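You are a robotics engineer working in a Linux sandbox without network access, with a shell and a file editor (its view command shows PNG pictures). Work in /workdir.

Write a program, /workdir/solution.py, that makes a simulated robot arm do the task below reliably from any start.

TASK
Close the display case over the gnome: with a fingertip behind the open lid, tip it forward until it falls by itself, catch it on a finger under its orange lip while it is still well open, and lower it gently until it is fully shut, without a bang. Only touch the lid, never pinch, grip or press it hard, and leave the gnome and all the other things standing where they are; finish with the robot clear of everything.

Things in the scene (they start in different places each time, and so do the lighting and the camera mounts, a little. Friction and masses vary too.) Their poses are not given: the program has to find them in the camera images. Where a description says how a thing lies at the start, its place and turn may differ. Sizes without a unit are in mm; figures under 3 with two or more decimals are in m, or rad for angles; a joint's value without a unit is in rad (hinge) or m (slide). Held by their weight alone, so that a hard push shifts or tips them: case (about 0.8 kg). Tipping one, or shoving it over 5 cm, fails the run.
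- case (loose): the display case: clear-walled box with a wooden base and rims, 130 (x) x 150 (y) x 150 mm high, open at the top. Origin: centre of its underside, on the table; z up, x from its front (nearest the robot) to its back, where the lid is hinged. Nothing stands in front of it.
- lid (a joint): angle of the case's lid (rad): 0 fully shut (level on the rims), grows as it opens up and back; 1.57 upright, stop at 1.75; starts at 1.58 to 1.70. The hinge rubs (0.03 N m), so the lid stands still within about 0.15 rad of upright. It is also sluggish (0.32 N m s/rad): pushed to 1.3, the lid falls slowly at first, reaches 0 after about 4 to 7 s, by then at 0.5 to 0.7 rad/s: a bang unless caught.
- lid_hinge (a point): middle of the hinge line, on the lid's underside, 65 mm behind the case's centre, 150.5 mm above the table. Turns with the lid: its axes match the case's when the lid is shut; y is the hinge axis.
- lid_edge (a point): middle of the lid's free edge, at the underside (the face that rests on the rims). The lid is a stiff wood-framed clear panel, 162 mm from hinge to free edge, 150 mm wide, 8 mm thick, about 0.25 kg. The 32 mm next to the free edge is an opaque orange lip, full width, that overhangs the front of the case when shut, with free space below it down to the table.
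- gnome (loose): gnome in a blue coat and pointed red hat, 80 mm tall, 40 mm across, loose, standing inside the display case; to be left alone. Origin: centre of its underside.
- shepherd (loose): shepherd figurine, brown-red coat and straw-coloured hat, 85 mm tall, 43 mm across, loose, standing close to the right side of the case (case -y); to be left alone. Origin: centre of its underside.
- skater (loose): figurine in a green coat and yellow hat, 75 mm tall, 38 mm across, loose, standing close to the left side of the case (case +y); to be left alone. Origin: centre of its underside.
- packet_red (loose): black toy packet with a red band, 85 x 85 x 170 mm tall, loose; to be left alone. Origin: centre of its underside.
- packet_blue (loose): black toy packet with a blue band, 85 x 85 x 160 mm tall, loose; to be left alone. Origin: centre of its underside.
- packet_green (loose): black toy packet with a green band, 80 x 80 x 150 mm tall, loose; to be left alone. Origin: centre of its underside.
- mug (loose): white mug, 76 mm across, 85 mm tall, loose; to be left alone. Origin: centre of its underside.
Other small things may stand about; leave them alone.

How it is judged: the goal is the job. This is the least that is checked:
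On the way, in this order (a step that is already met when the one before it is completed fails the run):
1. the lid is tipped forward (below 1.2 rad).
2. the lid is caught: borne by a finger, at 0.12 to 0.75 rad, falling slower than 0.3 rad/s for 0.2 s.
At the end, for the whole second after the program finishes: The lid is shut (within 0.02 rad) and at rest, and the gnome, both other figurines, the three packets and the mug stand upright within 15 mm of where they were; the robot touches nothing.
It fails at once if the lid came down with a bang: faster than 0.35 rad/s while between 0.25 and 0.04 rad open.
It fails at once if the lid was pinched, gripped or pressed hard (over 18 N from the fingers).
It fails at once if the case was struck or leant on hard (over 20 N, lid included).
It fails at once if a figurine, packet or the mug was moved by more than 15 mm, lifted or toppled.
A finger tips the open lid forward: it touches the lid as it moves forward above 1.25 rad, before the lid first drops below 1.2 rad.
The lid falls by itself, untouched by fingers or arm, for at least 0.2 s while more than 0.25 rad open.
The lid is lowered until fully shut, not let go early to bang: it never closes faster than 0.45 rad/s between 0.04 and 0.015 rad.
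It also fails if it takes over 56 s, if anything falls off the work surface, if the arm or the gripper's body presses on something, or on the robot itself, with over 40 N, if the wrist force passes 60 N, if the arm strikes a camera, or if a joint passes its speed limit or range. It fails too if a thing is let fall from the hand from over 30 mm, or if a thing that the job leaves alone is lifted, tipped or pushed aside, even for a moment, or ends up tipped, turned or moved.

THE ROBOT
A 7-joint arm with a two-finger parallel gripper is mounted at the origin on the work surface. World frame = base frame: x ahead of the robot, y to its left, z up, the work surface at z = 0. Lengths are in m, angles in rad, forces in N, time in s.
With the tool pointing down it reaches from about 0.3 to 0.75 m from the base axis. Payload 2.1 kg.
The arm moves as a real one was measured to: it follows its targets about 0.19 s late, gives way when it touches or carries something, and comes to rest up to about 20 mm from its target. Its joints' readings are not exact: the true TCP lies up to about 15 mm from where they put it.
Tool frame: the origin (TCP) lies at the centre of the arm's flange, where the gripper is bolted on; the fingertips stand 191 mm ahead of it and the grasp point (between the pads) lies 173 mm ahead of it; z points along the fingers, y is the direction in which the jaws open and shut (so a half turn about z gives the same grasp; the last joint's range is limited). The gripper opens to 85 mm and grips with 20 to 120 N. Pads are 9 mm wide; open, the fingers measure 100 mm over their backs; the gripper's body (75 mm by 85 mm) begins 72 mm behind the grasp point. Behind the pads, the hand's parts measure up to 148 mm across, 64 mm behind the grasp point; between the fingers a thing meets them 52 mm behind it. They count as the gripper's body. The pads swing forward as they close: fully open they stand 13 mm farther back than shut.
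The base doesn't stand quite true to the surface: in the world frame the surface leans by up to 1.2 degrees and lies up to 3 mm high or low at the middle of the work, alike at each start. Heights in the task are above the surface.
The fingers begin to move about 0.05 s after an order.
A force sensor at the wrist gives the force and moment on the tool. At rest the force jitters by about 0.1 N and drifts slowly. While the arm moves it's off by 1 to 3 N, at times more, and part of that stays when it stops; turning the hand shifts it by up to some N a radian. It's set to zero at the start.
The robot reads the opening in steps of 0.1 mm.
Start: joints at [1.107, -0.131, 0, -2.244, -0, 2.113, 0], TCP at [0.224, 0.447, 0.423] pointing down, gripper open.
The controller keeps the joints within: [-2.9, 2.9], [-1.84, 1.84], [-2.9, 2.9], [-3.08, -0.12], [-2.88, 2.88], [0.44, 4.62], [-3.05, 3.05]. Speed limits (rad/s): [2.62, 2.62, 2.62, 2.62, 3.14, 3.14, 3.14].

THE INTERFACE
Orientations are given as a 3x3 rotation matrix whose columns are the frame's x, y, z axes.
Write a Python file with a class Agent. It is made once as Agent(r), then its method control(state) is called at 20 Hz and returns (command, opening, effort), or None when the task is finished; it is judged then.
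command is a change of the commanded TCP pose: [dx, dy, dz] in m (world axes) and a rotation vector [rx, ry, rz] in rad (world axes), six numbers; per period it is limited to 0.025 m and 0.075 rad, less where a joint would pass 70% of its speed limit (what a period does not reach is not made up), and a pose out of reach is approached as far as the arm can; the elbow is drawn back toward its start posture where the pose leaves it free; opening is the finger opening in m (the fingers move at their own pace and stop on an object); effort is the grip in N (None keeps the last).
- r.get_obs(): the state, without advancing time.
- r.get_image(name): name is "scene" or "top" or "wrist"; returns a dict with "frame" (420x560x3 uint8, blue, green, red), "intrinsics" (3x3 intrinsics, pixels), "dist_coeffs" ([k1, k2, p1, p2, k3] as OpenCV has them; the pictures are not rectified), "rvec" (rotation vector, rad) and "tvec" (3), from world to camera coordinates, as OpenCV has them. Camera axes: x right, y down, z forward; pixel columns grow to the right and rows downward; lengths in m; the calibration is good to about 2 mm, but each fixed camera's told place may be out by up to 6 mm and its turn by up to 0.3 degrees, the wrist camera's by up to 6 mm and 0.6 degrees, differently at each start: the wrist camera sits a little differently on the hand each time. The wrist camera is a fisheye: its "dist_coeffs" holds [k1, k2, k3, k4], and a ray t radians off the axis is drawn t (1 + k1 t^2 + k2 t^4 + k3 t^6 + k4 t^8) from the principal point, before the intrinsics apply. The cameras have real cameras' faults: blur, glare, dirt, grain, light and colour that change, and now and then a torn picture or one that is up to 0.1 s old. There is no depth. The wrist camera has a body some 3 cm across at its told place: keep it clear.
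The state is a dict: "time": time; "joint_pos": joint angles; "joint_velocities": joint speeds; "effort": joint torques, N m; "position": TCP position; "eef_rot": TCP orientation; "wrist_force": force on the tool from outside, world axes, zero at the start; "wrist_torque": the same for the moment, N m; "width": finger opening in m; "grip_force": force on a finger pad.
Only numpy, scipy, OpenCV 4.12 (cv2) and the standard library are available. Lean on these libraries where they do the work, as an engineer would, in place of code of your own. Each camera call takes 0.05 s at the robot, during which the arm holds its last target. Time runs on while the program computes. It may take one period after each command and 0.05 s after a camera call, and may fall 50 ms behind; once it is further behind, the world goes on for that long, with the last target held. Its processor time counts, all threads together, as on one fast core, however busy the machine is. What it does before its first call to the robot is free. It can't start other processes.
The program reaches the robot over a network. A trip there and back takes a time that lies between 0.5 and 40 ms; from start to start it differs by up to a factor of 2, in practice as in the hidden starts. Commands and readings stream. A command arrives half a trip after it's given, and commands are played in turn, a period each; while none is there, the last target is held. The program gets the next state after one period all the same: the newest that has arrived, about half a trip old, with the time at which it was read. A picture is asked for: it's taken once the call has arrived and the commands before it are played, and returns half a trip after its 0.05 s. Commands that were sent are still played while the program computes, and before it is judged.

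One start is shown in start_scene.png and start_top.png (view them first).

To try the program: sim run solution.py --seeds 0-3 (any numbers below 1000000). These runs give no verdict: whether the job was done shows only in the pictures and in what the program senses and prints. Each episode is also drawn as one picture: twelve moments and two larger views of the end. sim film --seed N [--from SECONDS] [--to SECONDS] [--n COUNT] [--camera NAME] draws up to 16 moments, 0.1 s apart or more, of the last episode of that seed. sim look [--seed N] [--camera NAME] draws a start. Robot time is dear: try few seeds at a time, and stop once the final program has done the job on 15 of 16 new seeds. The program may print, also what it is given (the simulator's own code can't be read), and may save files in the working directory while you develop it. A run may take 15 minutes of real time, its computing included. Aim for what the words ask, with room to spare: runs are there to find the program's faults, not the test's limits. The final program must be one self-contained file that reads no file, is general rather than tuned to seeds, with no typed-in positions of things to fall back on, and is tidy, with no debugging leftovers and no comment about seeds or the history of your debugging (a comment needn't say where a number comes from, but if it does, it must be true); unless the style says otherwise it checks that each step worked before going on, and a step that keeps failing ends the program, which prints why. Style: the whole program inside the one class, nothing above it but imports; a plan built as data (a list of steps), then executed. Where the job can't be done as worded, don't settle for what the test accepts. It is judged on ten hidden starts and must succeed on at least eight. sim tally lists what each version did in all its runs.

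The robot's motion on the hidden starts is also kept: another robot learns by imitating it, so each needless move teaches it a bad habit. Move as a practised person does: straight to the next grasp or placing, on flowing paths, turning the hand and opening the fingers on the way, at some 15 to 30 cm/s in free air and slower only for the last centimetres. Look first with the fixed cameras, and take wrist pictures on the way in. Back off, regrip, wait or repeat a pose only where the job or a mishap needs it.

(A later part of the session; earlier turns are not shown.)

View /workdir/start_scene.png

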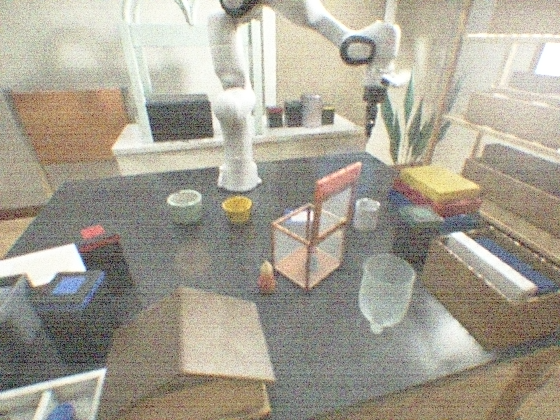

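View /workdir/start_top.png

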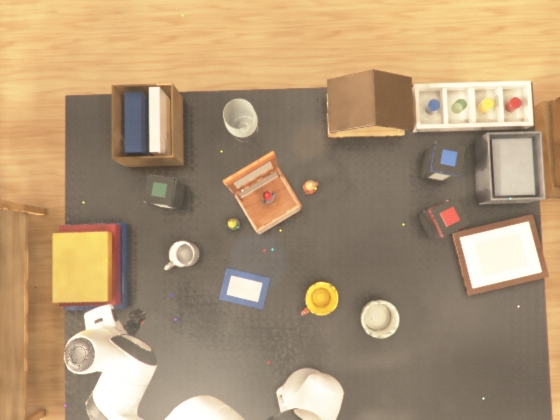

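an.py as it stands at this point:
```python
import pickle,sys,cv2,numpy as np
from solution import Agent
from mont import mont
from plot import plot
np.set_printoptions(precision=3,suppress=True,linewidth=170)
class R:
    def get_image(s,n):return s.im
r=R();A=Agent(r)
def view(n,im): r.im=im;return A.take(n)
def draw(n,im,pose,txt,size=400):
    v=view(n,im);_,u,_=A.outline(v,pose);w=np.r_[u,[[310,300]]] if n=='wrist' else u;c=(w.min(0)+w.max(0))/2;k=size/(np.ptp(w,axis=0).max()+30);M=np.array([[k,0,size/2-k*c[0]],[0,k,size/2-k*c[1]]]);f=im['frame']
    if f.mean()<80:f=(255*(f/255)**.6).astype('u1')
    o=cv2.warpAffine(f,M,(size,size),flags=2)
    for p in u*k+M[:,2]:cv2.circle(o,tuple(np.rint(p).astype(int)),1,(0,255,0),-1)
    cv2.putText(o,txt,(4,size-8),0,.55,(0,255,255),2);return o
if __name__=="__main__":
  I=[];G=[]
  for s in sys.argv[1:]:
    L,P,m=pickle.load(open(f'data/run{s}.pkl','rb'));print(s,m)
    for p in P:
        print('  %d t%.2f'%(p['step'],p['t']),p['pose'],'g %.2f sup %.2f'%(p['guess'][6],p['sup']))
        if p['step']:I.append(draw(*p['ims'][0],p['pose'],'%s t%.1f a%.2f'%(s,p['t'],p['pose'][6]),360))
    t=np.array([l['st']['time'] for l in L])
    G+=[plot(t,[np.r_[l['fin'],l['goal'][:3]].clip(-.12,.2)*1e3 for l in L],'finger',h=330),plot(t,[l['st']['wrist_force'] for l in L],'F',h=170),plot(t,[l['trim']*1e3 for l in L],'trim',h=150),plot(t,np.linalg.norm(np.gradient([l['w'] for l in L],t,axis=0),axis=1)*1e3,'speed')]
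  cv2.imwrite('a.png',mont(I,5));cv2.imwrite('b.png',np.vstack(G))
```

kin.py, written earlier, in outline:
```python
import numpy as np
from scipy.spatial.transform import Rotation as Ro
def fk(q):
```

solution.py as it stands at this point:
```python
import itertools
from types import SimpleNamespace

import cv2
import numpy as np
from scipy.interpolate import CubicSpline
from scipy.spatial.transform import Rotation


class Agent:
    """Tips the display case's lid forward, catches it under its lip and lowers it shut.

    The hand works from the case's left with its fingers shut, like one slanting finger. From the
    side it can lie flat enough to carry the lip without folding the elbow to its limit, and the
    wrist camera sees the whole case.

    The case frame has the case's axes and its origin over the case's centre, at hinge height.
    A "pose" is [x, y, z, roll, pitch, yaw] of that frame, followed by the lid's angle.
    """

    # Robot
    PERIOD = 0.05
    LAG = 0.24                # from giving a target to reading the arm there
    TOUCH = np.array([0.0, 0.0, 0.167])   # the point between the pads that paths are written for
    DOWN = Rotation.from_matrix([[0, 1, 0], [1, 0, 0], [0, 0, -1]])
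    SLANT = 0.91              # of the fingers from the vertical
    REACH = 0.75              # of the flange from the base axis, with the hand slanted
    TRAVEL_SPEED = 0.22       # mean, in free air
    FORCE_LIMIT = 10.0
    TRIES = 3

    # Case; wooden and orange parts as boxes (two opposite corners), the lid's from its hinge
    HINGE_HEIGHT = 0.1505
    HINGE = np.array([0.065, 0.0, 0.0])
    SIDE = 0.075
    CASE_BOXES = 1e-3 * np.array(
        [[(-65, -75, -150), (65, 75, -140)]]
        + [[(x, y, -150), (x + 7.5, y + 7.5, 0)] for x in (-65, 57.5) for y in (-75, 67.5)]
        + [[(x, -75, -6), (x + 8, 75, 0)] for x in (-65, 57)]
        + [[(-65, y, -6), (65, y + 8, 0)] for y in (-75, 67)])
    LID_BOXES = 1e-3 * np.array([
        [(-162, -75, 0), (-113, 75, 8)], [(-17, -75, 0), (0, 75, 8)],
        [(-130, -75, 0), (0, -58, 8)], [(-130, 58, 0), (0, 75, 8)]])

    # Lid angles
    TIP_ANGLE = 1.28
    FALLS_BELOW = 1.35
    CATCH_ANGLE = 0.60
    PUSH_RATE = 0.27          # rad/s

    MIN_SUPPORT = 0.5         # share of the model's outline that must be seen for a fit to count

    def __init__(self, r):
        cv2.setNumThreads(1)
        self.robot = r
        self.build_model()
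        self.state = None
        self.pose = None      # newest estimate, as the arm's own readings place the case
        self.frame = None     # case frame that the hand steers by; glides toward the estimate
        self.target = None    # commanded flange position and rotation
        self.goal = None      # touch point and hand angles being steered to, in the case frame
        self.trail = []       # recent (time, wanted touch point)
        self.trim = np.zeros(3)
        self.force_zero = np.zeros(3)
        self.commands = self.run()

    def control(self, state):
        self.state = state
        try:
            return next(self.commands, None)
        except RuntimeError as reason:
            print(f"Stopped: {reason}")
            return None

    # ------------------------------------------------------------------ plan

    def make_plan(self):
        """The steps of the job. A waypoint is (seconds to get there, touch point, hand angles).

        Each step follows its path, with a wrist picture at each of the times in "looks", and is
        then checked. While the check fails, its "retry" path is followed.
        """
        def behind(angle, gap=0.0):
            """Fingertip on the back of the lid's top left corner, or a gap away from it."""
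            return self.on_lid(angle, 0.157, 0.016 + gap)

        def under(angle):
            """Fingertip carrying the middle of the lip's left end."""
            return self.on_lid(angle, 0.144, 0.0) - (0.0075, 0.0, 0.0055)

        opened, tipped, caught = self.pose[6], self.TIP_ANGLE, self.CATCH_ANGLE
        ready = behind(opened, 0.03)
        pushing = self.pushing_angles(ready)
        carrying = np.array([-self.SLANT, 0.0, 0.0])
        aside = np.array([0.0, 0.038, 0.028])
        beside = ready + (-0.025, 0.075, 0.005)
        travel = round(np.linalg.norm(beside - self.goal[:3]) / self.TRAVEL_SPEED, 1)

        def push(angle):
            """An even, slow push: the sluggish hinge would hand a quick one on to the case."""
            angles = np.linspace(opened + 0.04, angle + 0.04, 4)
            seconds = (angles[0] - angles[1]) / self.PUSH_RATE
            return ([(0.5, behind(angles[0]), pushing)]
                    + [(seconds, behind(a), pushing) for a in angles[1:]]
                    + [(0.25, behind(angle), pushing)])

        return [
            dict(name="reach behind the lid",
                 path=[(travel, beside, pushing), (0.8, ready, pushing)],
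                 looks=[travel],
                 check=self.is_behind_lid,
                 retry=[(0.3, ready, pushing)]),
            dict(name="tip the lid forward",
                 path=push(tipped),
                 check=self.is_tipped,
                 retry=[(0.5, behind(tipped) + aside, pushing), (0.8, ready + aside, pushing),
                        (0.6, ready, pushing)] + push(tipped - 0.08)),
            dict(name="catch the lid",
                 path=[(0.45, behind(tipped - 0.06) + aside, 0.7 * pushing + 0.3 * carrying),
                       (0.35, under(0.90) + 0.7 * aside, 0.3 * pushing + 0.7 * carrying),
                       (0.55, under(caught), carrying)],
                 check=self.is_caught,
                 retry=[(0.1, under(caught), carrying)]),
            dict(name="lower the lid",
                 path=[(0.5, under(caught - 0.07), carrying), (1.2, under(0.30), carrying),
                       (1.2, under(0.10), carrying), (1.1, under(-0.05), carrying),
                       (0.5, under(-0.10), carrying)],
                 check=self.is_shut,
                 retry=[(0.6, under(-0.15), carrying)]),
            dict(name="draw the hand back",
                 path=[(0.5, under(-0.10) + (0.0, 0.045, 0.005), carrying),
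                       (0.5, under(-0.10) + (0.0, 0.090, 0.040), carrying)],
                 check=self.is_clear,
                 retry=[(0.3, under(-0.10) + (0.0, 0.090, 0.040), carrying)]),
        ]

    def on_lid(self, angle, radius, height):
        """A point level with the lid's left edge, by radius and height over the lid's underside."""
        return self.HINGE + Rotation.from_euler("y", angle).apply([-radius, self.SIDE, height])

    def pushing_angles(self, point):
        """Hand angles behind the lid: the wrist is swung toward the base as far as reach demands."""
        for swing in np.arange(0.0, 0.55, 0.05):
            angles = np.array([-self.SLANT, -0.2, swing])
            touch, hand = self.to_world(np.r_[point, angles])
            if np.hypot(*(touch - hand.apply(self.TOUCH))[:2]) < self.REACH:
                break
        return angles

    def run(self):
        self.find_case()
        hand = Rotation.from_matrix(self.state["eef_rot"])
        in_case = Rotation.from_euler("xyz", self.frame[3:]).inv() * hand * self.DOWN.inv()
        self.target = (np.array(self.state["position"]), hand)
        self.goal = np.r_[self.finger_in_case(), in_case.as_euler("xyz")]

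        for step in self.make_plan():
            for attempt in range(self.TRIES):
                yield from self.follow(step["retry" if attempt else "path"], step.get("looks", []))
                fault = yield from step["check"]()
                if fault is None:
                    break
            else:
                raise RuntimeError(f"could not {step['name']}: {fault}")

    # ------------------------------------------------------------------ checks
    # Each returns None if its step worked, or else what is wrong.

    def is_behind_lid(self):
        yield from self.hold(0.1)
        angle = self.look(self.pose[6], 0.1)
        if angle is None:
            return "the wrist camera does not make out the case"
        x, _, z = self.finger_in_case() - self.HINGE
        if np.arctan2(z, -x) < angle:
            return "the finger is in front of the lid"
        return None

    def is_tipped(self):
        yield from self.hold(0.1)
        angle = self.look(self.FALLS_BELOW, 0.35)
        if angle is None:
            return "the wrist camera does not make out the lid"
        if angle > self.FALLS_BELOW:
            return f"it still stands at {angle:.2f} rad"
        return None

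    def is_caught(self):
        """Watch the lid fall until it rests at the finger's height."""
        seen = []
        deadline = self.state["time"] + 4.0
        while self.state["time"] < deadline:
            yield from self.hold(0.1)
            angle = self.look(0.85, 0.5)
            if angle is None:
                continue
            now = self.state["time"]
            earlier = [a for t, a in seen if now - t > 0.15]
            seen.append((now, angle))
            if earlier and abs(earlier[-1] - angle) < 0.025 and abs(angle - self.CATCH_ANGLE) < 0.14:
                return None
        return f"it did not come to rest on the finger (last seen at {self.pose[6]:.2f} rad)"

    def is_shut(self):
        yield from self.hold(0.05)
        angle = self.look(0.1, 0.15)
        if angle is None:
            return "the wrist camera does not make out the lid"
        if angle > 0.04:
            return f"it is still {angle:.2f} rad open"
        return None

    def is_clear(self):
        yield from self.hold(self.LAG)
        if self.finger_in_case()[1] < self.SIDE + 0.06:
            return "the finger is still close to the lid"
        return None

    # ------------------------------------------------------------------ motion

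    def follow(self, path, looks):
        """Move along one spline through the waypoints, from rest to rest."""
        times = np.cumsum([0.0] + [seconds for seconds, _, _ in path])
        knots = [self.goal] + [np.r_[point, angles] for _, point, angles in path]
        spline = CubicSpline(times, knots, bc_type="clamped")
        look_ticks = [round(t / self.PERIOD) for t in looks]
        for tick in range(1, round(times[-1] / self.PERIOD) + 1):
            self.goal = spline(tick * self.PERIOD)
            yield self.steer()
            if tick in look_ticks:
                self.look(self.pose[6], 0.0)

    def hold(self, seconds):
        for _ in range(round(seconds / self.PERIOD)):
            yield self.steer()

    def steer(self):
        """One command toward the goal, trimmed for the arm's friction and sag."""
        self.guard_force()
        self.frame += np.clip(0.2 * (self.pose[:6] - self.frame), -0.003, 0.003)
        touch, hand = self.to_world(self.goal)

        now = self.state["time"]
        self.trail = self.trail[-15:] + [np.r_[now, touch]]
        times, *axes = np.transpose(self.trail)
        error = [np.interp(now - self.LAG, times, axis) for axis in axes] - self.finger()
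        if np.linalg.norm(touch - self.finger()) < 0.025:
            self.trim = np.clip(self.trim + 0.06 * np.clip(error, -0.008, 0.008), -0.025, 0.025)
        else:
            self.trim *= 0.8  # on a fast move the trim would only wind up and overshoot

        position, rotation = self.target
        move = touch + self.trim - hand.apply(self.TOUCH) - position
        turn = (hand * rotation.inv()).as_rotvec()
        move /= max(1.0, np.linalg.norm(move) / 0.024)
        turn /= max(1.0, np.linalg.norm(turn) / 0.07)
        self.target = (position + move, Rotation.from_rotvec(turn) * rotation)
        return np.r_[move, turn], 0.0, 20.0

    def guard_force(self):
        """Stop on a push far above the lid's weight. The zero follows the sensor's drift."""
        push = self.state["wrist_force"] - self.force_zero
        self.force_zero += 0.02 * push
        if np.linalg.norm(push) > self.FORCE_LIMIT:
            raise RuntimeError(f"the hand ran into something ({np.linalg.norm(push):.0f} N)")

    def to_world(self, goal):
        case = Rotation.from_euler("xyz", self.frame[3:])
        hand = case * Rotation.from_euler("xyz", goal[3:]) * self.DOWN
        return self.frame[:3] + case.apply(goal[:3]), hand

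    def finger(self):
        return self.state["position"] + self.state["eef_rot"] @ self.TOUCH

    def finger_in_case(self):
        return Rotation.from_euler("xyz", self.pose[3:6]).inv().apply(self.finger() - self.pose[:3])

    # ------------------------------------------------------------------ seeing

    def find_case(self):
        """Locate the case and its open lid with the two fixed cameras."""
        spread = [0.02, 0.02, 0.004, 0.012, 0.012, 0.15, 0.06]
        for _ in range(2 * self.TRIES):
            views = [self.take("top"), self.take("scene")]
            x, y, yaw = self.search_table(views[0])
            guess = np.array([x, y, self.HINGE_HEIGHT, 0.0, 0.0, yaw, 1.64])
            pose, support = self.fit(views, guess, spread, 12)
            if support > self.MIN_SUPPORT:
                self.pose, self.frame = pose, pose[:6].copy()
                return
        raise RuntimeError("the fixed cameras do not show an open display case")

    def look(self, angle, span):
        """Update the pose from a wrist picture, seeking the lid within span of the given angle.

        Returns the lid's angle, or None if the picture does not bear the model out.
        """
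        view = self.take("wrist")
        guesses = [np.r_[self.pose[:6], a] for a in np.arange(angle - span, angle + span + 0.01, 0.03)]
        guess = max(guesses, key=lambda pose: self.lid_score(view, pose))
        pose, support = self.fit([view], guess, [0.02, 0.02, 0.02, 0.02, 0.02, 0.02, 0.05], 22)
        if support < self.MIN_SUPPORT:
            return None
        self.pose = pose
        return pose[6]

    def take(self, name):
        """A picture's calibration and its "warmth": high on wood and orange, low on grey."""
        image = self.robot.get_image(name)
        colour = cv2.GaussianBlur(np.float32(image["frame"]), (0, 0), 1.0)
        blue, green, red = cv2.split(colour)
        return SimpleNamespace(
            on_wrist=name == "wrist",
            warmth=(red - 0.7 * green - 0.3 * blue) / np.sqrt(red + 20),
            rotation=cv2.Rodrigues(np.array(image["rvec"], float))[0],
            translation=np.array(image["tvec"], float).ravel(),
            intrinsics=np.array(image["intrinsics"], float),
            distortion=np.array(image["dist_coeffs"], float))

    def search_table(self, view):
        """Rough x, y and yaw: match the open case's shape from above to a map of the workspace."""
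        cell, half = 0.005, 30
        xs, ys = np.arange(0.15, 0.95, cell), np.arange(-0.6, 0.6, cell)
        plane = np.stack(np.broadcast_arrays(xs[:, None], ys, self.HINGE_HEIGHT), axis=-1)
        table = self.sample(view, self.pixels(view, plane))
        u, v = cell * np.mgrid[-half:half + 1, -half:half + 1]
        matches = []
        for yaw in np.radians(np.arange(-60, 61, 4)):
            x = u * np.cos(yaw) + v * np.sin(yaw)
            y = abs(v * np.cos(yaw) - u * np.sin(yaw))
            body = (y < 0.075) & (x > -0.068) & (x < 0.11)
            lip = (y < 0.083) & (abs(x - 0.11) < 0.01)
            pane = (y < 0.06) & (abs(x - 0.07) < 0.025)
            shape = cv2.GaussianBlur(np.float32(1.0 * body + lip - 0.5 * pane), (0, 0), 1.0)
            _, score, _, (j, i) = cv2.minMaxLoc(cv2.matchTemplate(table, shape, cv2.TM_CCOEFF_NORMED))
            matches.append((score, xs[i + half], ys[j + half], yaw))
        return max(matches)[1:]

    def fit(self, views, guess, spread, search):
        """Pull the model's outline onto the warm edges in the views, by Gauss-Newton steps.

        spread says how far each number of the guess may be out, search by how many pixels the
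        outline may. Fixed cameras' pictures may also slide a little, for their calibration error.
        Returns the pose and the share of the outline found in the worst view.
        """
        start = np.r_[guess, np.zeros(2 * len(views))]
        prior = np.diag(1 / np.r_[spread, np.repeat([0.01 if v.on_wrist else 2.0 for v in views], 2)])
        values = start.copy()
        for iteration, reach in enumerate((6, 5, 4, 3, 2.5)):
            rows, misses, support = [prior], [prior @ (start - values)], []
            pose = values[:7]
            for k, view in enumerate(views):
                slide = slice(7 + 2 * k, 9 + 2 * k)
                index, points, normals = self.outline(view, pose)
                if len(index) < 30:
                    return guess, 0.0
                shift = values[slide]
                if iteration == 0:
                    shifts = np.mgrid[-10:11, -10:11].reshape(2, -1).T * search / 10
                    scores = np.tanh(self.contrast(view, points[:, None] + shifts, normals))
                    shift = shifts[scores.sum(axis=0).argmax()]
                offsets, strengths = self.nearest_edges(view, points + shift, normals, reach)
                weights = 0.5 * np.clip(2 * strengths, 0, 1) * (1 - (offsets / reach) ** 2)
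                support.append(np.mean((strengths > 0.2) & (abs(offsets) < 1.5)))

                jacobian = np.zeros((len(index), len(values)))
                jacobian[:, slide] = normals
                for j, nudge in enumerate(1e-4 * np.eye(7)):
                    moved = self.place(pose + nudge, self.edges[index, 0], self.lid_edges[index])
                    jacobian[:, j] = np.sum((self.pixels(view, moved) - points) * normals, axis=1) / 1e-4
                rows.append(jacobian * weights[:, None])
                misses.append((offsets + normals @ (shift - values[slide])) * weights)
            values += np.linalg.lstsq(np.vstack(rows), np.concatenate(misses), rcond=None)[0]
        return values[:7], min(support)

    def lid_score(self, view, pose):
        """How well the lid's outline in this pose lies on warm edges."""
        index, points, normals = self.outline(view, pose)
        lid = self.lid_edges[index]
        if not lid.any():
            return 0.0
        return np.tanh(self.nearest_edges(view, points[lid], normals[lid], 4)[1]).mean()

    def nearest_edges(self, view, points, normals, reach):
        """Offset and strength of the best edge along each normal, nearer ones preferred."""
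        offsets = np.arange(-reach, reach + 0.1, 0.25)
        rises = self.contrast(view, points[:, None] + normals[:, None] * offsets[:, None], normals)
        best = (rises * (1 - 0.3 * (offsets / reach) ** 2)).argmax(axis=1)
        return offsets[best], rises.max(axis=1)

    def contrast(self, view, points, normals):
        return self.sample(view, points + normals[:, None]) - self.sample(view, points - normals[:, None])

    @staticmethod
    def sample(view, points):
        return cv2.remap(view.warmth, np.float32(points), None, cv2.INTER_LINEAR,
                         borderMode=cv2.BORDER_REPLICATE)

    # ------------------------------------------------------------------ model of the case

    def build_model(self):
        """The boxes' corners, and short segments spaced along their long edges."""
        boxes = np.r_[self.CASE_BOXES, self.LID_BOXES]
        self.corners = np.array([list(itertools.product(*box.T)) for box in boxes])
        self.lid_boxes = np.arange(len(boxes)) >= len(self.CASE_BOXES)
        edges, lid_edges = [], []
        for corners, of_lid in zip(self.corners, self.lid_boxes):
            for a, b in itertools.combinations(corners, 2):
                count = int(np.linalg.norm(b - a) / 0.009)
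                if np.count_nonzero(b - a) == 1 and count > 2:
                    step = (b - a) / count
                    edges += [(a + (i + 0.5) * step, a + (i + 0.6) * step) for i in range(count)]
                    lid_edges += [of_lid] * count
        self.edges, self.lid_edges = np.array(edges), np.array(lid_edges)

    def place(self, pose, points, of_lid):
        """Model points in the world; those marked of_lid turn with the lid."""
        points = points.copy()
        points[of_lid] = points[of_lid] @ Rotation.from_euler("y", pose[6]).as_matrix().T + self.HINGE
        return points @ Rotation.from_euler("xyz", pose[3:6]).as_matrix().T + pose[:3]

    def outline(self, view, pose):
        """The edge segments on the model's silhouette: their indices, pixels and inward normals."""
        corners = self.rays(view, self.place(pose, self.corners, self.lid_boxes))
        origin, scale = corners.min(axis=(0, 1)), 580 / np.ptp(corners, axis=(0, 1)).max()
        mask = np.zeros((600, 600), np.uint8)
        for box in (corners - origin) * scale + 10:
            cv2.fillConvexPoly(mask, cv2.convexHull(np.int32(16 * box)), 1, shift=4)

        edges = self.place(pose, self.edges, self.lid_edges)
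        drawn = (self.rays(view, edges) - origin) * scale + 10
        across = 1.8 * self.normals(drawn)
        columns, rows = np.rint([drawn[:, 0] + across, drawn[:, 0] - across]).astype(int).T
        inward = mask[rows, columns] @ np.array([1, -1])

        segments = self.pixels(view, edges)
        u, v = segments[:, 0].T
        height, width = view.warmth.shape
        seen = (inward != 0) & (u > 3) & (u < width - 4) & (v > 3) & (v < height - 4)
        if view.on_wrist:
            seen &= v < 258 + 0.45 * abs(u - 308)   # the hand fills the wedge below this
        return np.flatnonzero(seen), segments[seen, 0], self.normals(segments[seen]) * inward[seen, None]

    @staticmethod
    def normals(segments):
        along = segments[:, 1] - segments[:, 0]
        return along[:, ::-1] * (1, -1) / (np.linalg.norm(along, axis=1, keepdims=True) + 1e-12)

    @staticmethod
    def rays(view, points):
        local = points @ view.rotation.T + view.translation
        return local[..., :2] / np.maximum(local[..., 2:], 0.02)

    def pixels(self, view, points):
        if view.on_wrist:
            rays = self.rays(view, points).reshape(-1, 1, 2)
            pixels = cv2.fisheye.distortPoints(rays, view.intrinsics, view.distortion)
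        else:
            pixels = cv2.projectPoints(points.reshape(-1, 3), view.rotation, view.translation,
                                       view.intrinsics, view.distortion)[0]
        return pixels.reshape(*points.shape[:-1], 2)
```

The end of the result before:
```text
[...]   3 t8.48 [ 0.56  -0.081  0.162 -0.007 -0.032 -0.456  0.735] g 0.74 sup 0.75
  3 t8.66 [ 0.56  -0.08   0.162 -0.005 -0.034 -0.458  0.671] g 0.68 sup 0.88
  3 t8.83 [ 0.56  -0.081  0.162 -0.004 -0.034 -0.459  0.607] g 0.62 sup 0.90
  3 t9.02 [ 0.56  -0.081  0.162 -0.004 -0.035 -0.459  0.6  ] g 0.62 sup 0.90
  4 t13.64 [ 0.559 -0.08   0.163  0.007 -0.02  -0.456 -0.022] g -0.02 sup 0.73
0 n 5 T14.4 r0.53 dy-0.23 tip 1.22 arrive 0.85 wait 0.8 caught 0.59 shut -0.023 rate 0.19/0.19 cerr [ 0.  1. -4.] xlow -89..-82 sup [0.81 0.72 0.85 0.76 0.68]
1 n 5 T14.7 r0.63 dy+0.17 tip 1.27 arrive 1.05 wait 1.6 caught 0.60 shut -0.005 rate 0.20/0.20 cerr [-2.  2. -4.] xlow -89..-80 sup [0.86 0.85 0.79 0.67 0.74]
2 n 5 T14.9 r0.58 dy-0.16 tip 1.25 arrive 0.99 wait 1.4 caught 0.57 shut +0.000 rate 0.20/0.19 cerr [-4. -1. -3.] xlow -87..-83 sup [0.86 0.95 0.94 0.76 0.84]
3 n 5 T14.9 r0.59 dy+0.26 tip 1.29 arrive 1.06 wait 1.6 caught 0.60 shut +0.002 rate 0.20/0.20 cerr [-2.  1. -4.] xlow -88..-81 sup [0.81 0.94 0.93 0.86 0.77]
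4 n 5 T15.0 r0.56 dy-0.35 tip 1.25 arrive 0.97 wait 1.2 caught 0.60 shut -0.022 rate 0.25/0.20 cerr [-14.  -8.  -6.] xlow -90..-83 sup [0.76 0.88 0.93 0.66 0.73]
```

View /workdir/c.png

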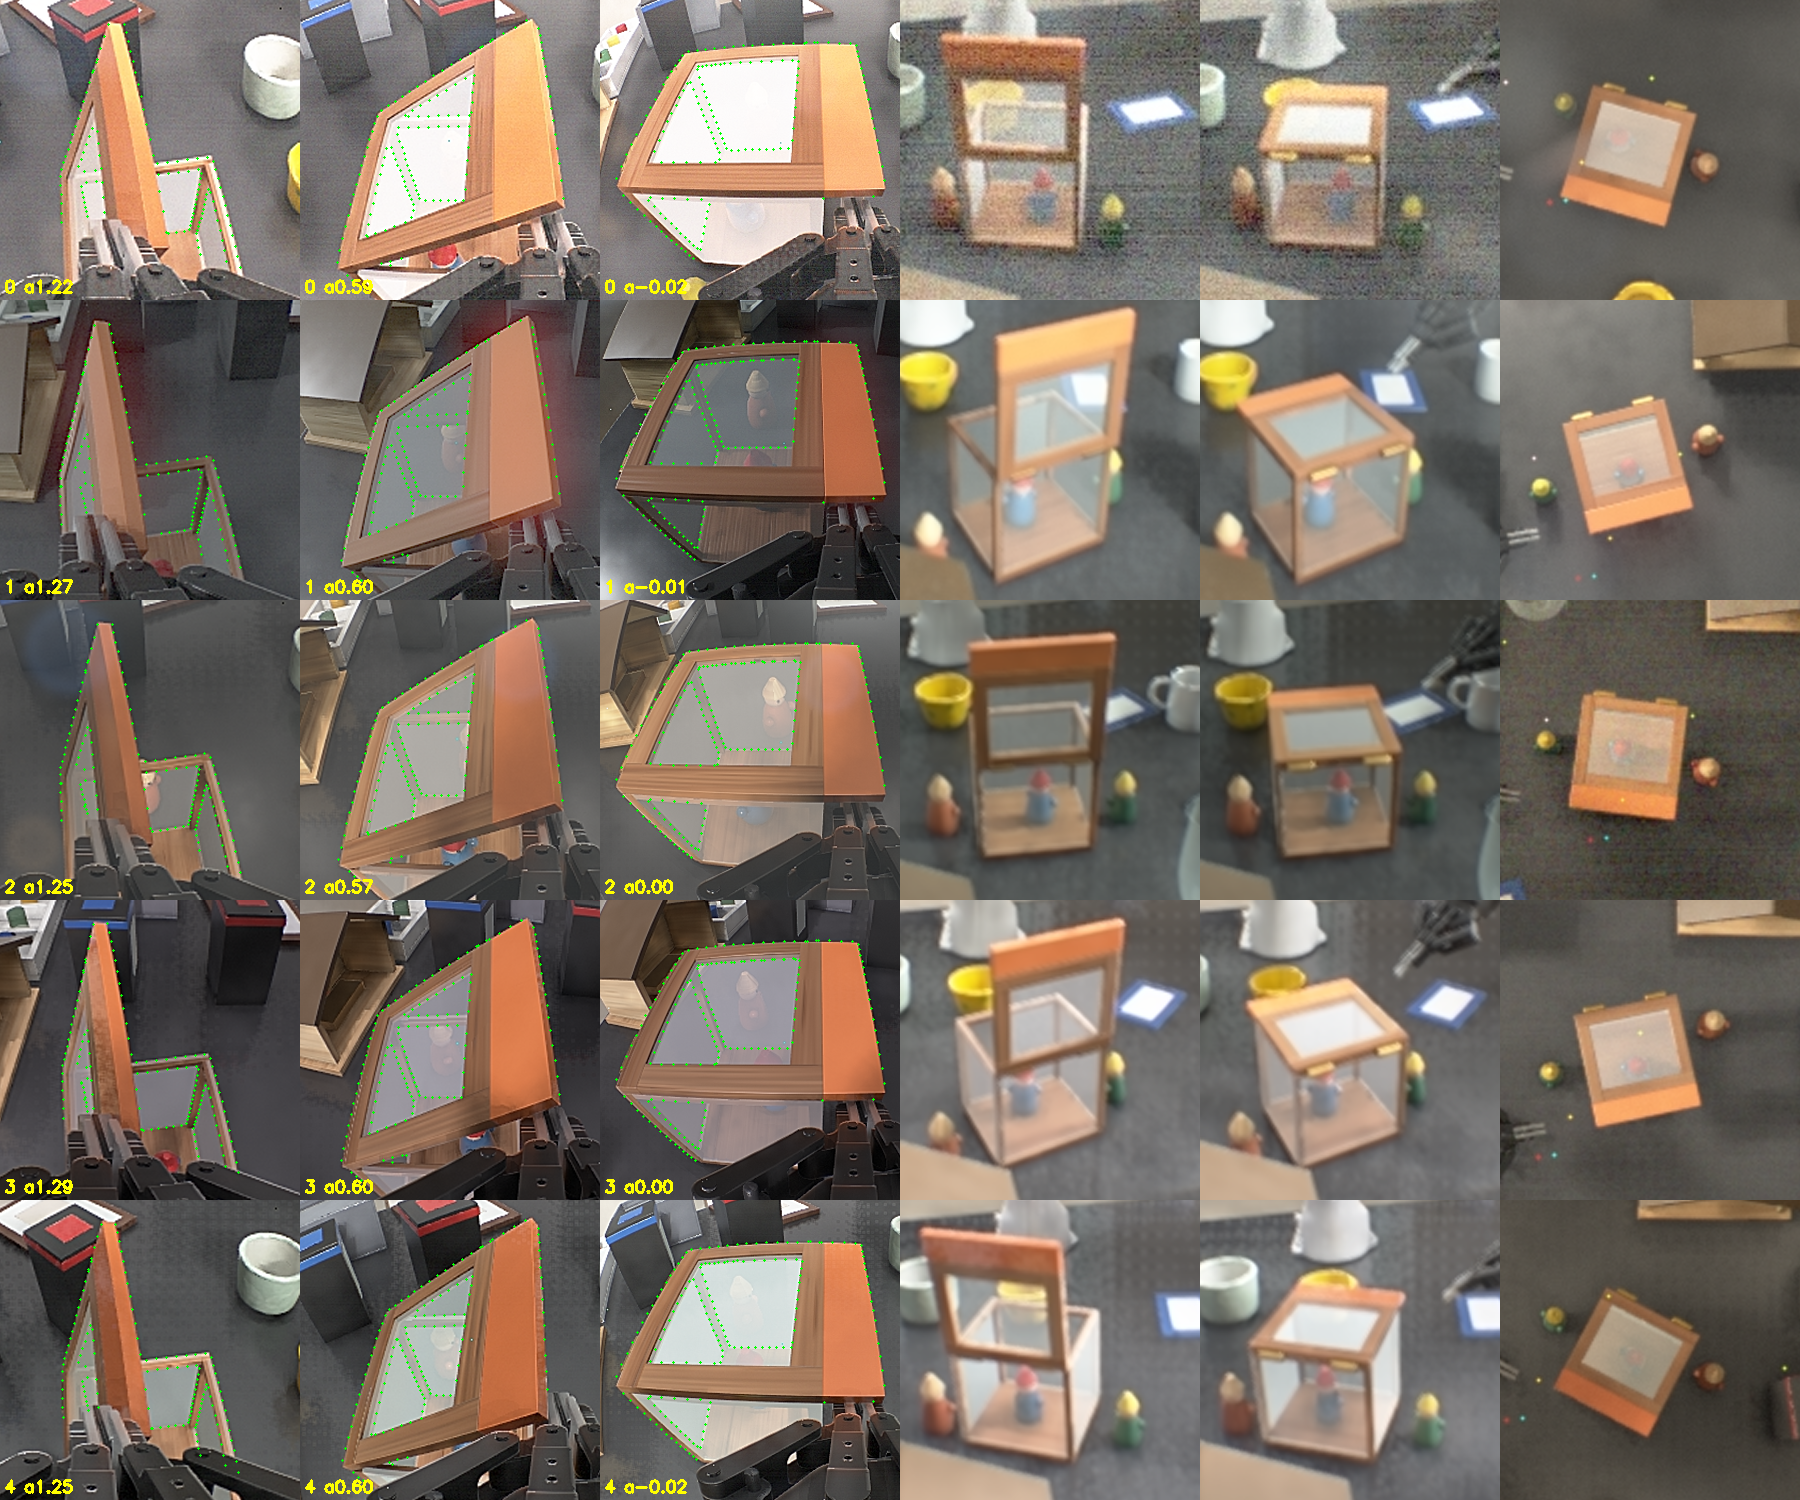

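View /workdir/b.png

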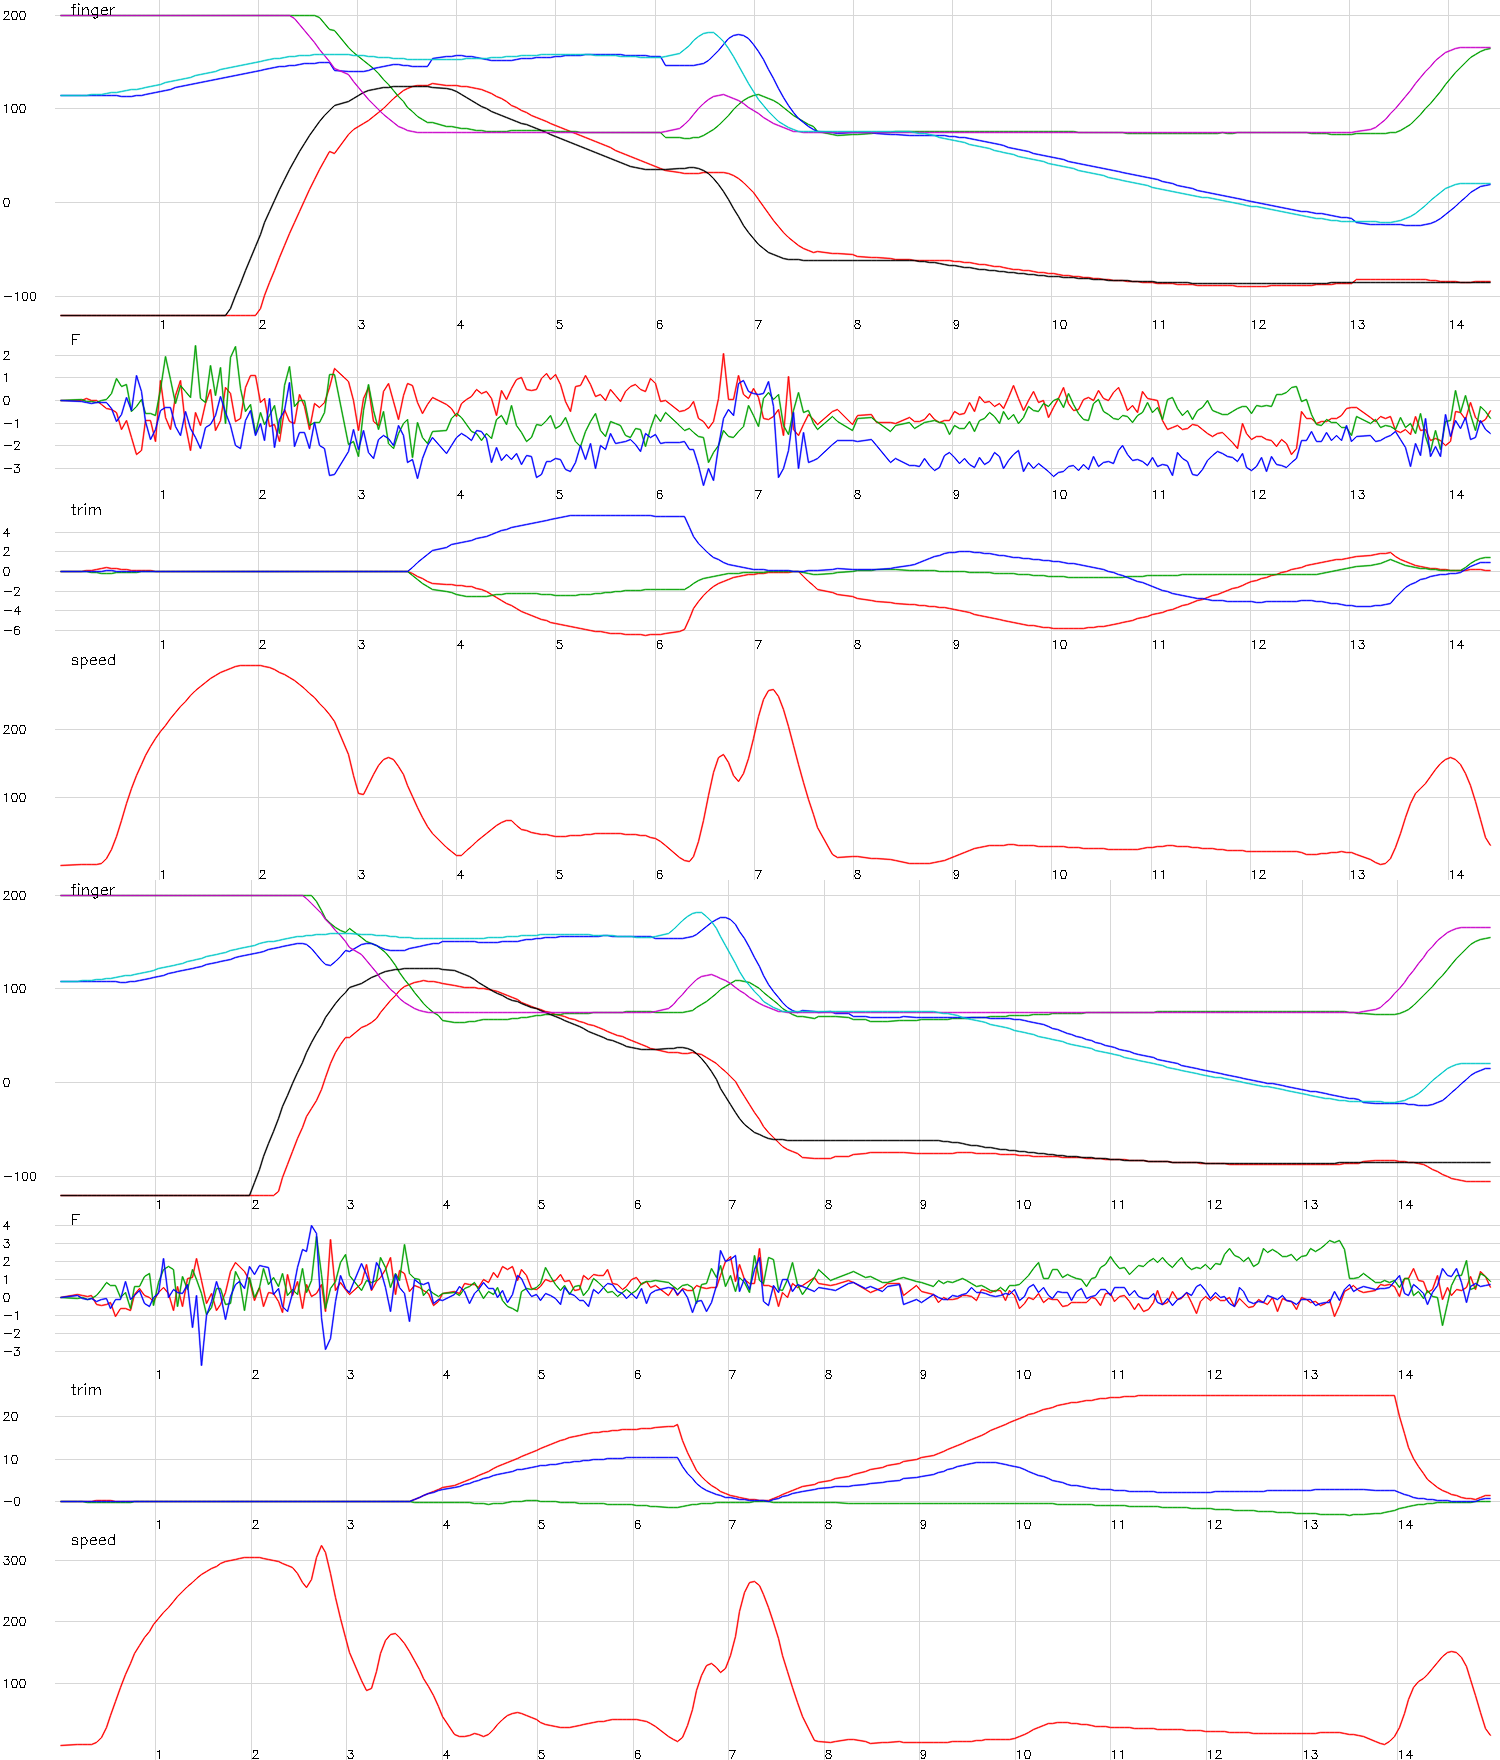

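```bash
cd /workdir; python3 - <<'E'
from an import *
import kin
for s in range(5):
    L,P,m=pickle.load(open(f'data/run{s}.pkl','rb'));q=np.array([l['st']['joint_pos'] for l in L]);print(s,q.min(0),q.max(0),L[-30]['trim'])
    if s in(2,4):
        for l in L[40:76:2]:
            st=l['st'];T=kin.fk(st['joint_pos']);print('  %.2f'%st['time'],st['joint_pos'],np.hypot(*st['position'][:2]).round(3),np.linalg.norm(T[4][:3,3]-[0,0,.333]).round(3))
E
```

```text
0 [ 0.583 -0.129 -0.406 -2.246 -0.668  1.357 -0.854] [ 1.107  0.773  0.    -1.048  0.     2.112  0.   ] [ 0.001  0.    -0.003]
1 [ 0.716 -0.129 -0.382 -2.246 -0.861  1.575 -1.031] [ 1.107  0.621  0.    -1.314  0.     2.112  0.   ] [ 0.009 -0.002  0.001]
2 [ 0.7   -0.129 -0.577 -2.246 -0.621  1.247 -1.062] [ 1.107  1.097  0.    -0.533  0.     2.112  0.   ] [ 0.009  0.    -0.002]
  2.17 [ 0.835  0.592 -0.219 -1.215 -0.406  1.391 -0.673] 0.677 0.67
  2.27 [ 0.815  0.662 -0.239 -1.119 -0.437  1.36  -0.729] 0.691 0.682
  2.37 [ 0.793  0.734 -0.26  -1.019 -0.464  1.331 -0.785] 0.704 0.692
  2.47 [ 0.769  0.808 -0.283 -0.912 -0.485  1.303 -0.842] 0.717 0.702
  2.57 [ 0.748  0.89  -0.329 -0.798 -0.485  1.268 -0.904] 0.726 0.71
  2.67 [ 0.728  0.975 -0.4   -0.689 -0.464  1.247 -0.965] 0.735 0.715
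  2.86 [ 0.702  1.074 -0.514 -0.561 -0.411  1.247 -1.041] 0.745 0.719
  2.96 [ 0.7    1.095 -0.549 -0.535 -0.393  1.247 -1.058] 0.747 0.719
  3.06 [ 0.7    1.096 -0.563 -0.538 -0.393  1.261 -1.062] 0.748 0.719
  3.16 [ 0.7    1.084 -0.572 -0.571 -0.396  1.298 -1.062] 0.751 0.718
  3.26 [ 0.7    1.056 -0.576 -0.631 -0.409  1.344 -1.062] 0.752 0.717
  3.36 [ 0.7    1.019 -0.577 -0.703 -0.422  1.389 -1.058] 0.752 0.714
  3.46 [ 0.702  0.978 -0.577 -0.775 -0.433  1.427 -1.051] 0.749 0.711
  3.56 [ 0.707  0.94  -0.577 -0.838 -0.442  1.455 -1.043] 0.746 0.707
  3.66 [ 0.713  0.909 -0.577 -0.889 -0.449  1.475 -1.036] 0.742 0.704
  3.85 [ 0.725  0.875 -0.576 -0.942 -0.459  1.489 -1.027] 0.736 0.699
  3.95 [ 0.73   0.869 -0.575 -0.954 -0.462  1.491 -1.023] 0.735 0.698
  4.05 [ 0.732  0.863 -0.571 -0.965 -0.468  1.494 -1.018] 0.734 0.697
3 [ 0.57  -0.129 -0.344 -2.314 -0.98   1.635 -0.954] [ 1.107  0.401  0.    -1.632  0.     2.112  0.   ] [ 0.01  -0.002  0.002]
4 [ 0.528 -0.129 -0.663 -2.246 -0.553  1.141 -0.968] [ 1.107  1.088  0.    -0.537  0.     2.112  0.   ] [ 0.025 -0.003  0.003]
  2.13 [ 0.765  0.4   -0.229 -1.474 -0.289  1.46  -0.485] 0.629 0.631
  2.23 [ 0.736  0.468 -0.245 -1.38  -0.313  1.415 -0.529] 0.644 0.646
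  2.33 [ 0.706  0.54  -0.26  -1.28  -0.336  1.369 -0.576] 0.659 0.661
  2.43 [ 0.675  0.617 -0.276 -1.169 -0.357  1.322 -0.624] 0.674 0.676
  2.53 [ 0.641  0.701 -0.293 -1.047 -0.375  1.268 -0.678] 0.688 0.69
  2.63 [ 0.604  0.794 -0.311 -0.927 -0.385  1.204 -0.734] 0.699 0.701
  2.73 [ 0.575  0.896 -0.356 -0.815 -0.38   1.148 -0.791] 0.708 0.709
  2.83 [ 0.558  0.989 -0.446 -0.703 -0.348  1.141 -0.843] 0.72 0.714
  2.93 [ 0.547  1.045 -0.534 -0.611 -0.308  1.141 -0.892] 0.727 0.718
  3.03 [ 0.542  1.071 -0.597 -0.56  -0.28   1.141 -0.929] 0.729 0.719
  3.21 [ 0.531  1.086 -0.648 -0.537 -0.269  1.143 -0.965] 0.731 0.719
  3.31 [ 0.528  1.086 -0.657 -0.551 -0.269  1.164 -0.968] 0.733 0.719
  3.41 [ 0.528  1.073 -0.662 -0.599 -0.281  1.213 -0.968] 0.736 0.718
  3.51 [ 0.532  1.043 -0.663 -0.674 -0.304  1.269 -0.968] 0.738 0.716
  3.61 [ 0.537  1.002 -0.663 -0.758 -0.328  1.321 -0.968] 0.736 0.712
  3.71 [ 0.544  0.957 -0.663 -0.841 -0.347  1.364 -0.966] 0.732 0.707
  3.81 [ 0.553  0.912 -0.663 -0.916 -0.363  1.399 -0.961] 0.727 0.701
  3.91 [ 0.562  0.875 -0.663 -0.978 -0.376  1.426 -0.956] 0.722 0.696
```

```bash
cd /workdir; python3 - <<'E'
s=open('solution.py').read()
def rep(a,b):
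    global s
    assert s.count(a)==1,a
    s=s.replace(a,b)
rep("    REACH = 0.75              # of the flange from the base axis, with the hand slanted\n",
"""    SHOULDER = np.array([0.0, 0.0, 0.333])
    WRIST = (0.107, 0.088)    # the wrist's centre: behind the flange, and off the tool's axis
    REACH = 0.68              # shoulder to wrist, with the elbow still well bent
""")
a=s.index("    def pushing_angles");b=s.index("    def run(")
s=s[:a]+'''    def pushing_angles(self, point):
        """Hand angles at a point by the open lid: the wrist swings inward as far as reach demands."""
        back, off_axis = self.WRIST
        for swing in np.arange(0.0, 0.6, 0.02):
            angles = np.array([-self.SLANT + 0.5 * swing, -0.2 - 0.3 * swing, swing])
            touch, hand = self.to_world(np.r_[point, angles])
            x, y, z = hand.inv().apply(self.SHOULDER - touch) + self.TOUCH
            if np.hypot(np.hypot(x, y) - off_axis, z + back) < self.REACH:
                return angles
        raise RuntimeError("the back of the lid is out of reach")

'''+s[b:]
rep("[(travel, beside, pushing), (0.8, ready, pushing)]","[(travel, beside, self.pushing_angles(beside)), (0.8, ready, pushing)]")
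open('solution.py','w').write(s)
E
cat > reach.py <<'E'
from an import *
import kin
from scipy.interpolate import CubicSpline
from scipy.spatial.transform import Rotation as Ro
T0=kin.fk(kin.q0)[-1]
# knuckle / link sample points in the tool frame
K=np.array([[x,sy*y,.191-s] for s,y,w in((55,22,.0135),(60,35,.0135),(85,62,.0135),(100,64,.0135),(90,42,.037)) for x in(-w,w) for sy in(-1e-3,0,1e-3)])
for rr in(.45,.56,.61,.64,.66):
  for b,dy in((-.15,-.4),(.3,-.4),(0,-.2),(0,0),(.2,.4)):
    A.pose=np.array([rr*np.cos(b),rr*np.sin(b),.155,0,-.015,b+dy,1.7]);A.frame=A.pose[:6].copy();A.state=dict(position=T0[:3,3],eef_rot=T0[:3,:3])
    A.goal=np.r_[A.finger_in_case(),(Ro.from_euler('xyz',A.frame[3:]).inv()*Ro.from_matrix(T0[:3,:3])*A.DOWN.inv()).as_euler('xyz')]
    try:plan=A.make_plan()
    except RuntimeError as e:print(rr,dy,e);continue
    A.frame+=[.008,-.005,.008,0,-.03,0];q=kin.q0;Q=[];g=A.goal;cl=[]
    for k,st in enumerate(plan[:3]):
        ts=np.cumsum([0]+[w[0] for w in st['path']]);sp=CubicSpline(ts,[g]+[np.r_[w[1],w[2]] for w in st['path']],bc_type='clamped');c=1
        for t in np.linspace(0,ts[-1],14 if k!=1 else 2):
            g=sp(t);p,h=A.to_world(g);q,e,_,Ts=kin.ik(p-h.apply(A.TOUCH),h.as_matrix(),q);Q.append([q[3],np.linalg.norm(Ts[4][:3,3]-A.SHOULDER)])
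            if k!=1:
                P=Ro.from_euler('y',1.7 if k==0 else 1.25-.2*t).inv().apply(g[:3]+(Ro.from_euler('xyz',g[3:])*A.DOWN).apply(K-A.TOUCH)-A.HINGE)
                c=min(c,np.linalg.norm(P-P.clip([-.162,-.075,0],[0,.075,.008]),axis=1).min())
        cl.append(c)
    print(rr,b,dy,[w[2][2].round(2).item() for w in plan[0]['path']],np.max(Q,0),np.array(cl)[[0,2]])
E
python3 reach.py
```

```text
0.45 -0.15 -0.4 [0.0, 0.0] [-1.172  0.676] [1 1]
0.45 0.3 -0.4 [0.0, 0.0] [-1.2    0.672] [1 1]
0.45 0 -0.2 [0.0, 0.0] [-1.47   0.632] [1 1]
0.45 0 0 [0.0, 0.0] [-1.717  0.585] [1 1]
0.45 0.2 0.4 [0.0, 0.0] [-1.98   0.525] [1 1]
0.56 -0.15 -0.4 [0.28, 0.16] [-1.104  0.683] [1 1]
0.56 0.3 -0.4 [0.28, 0.16] [-1.131  0.68 ] [1 1]
0.56 0 -0.2 [0.12, 0.04] [-1.113  0.682] [1 1]
0.56 0 0 [0.0, 0.0] [-1.271  0.663] [1 1]
0.56 0.2 0.4 [0.0, 0.0] [-1.804  0.566] [1 1]
0.61 -0.15 -0.4 [0.42, 0.32] [-1.099  0.684] [1 1]
0.61 0.3 -0.4 [0.42, 0.32] [-1.123  0.681] [1 1]
0.61 0 -0.2 [0.26, 0.18] [-1.126  0.681] [1 1]
0.61 0 0 [0.08, 0.04] [-1.134  0.68 ] [1 1]
0.61 0.2 0.4 [0.0, 0.0] [-1.683  0.592] [1 1]
0.64 -0.15 -0.4 [0.52, 0.4] [-0.974  0.697] [1 1]
0.64 0.3 -0.4 [0.52, 0.4] [-1.005  0.694] [1 1]
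0.64 0 -0.2 [0.34, 0.28] [-1.126  0.681] [1 1]
0.64 0 0 [0.16, 0.12] [-1.126  0.681] [1 1]
0.64 0.2 0.4 [0.0, 0.0] [-1.561  0.615] [1 1]
0.66 -0.15 -0.4 [0.58, 0.46] [-0.832  0.708] [1 1]
0.66 0.3 -0.4 [0.58, 0.46] [-0.876  0.704] [1 1]
0.66 0 -0.2 [0.4, 0.34] [-1.12   0.682] [1 1]
0.66 0 0 [0.22, 0.18] [-1.126  0.681] [1 1]
0.66 0.2 0.4 [0.0, 0.0] [-1.471  0.631] [1 1]
```

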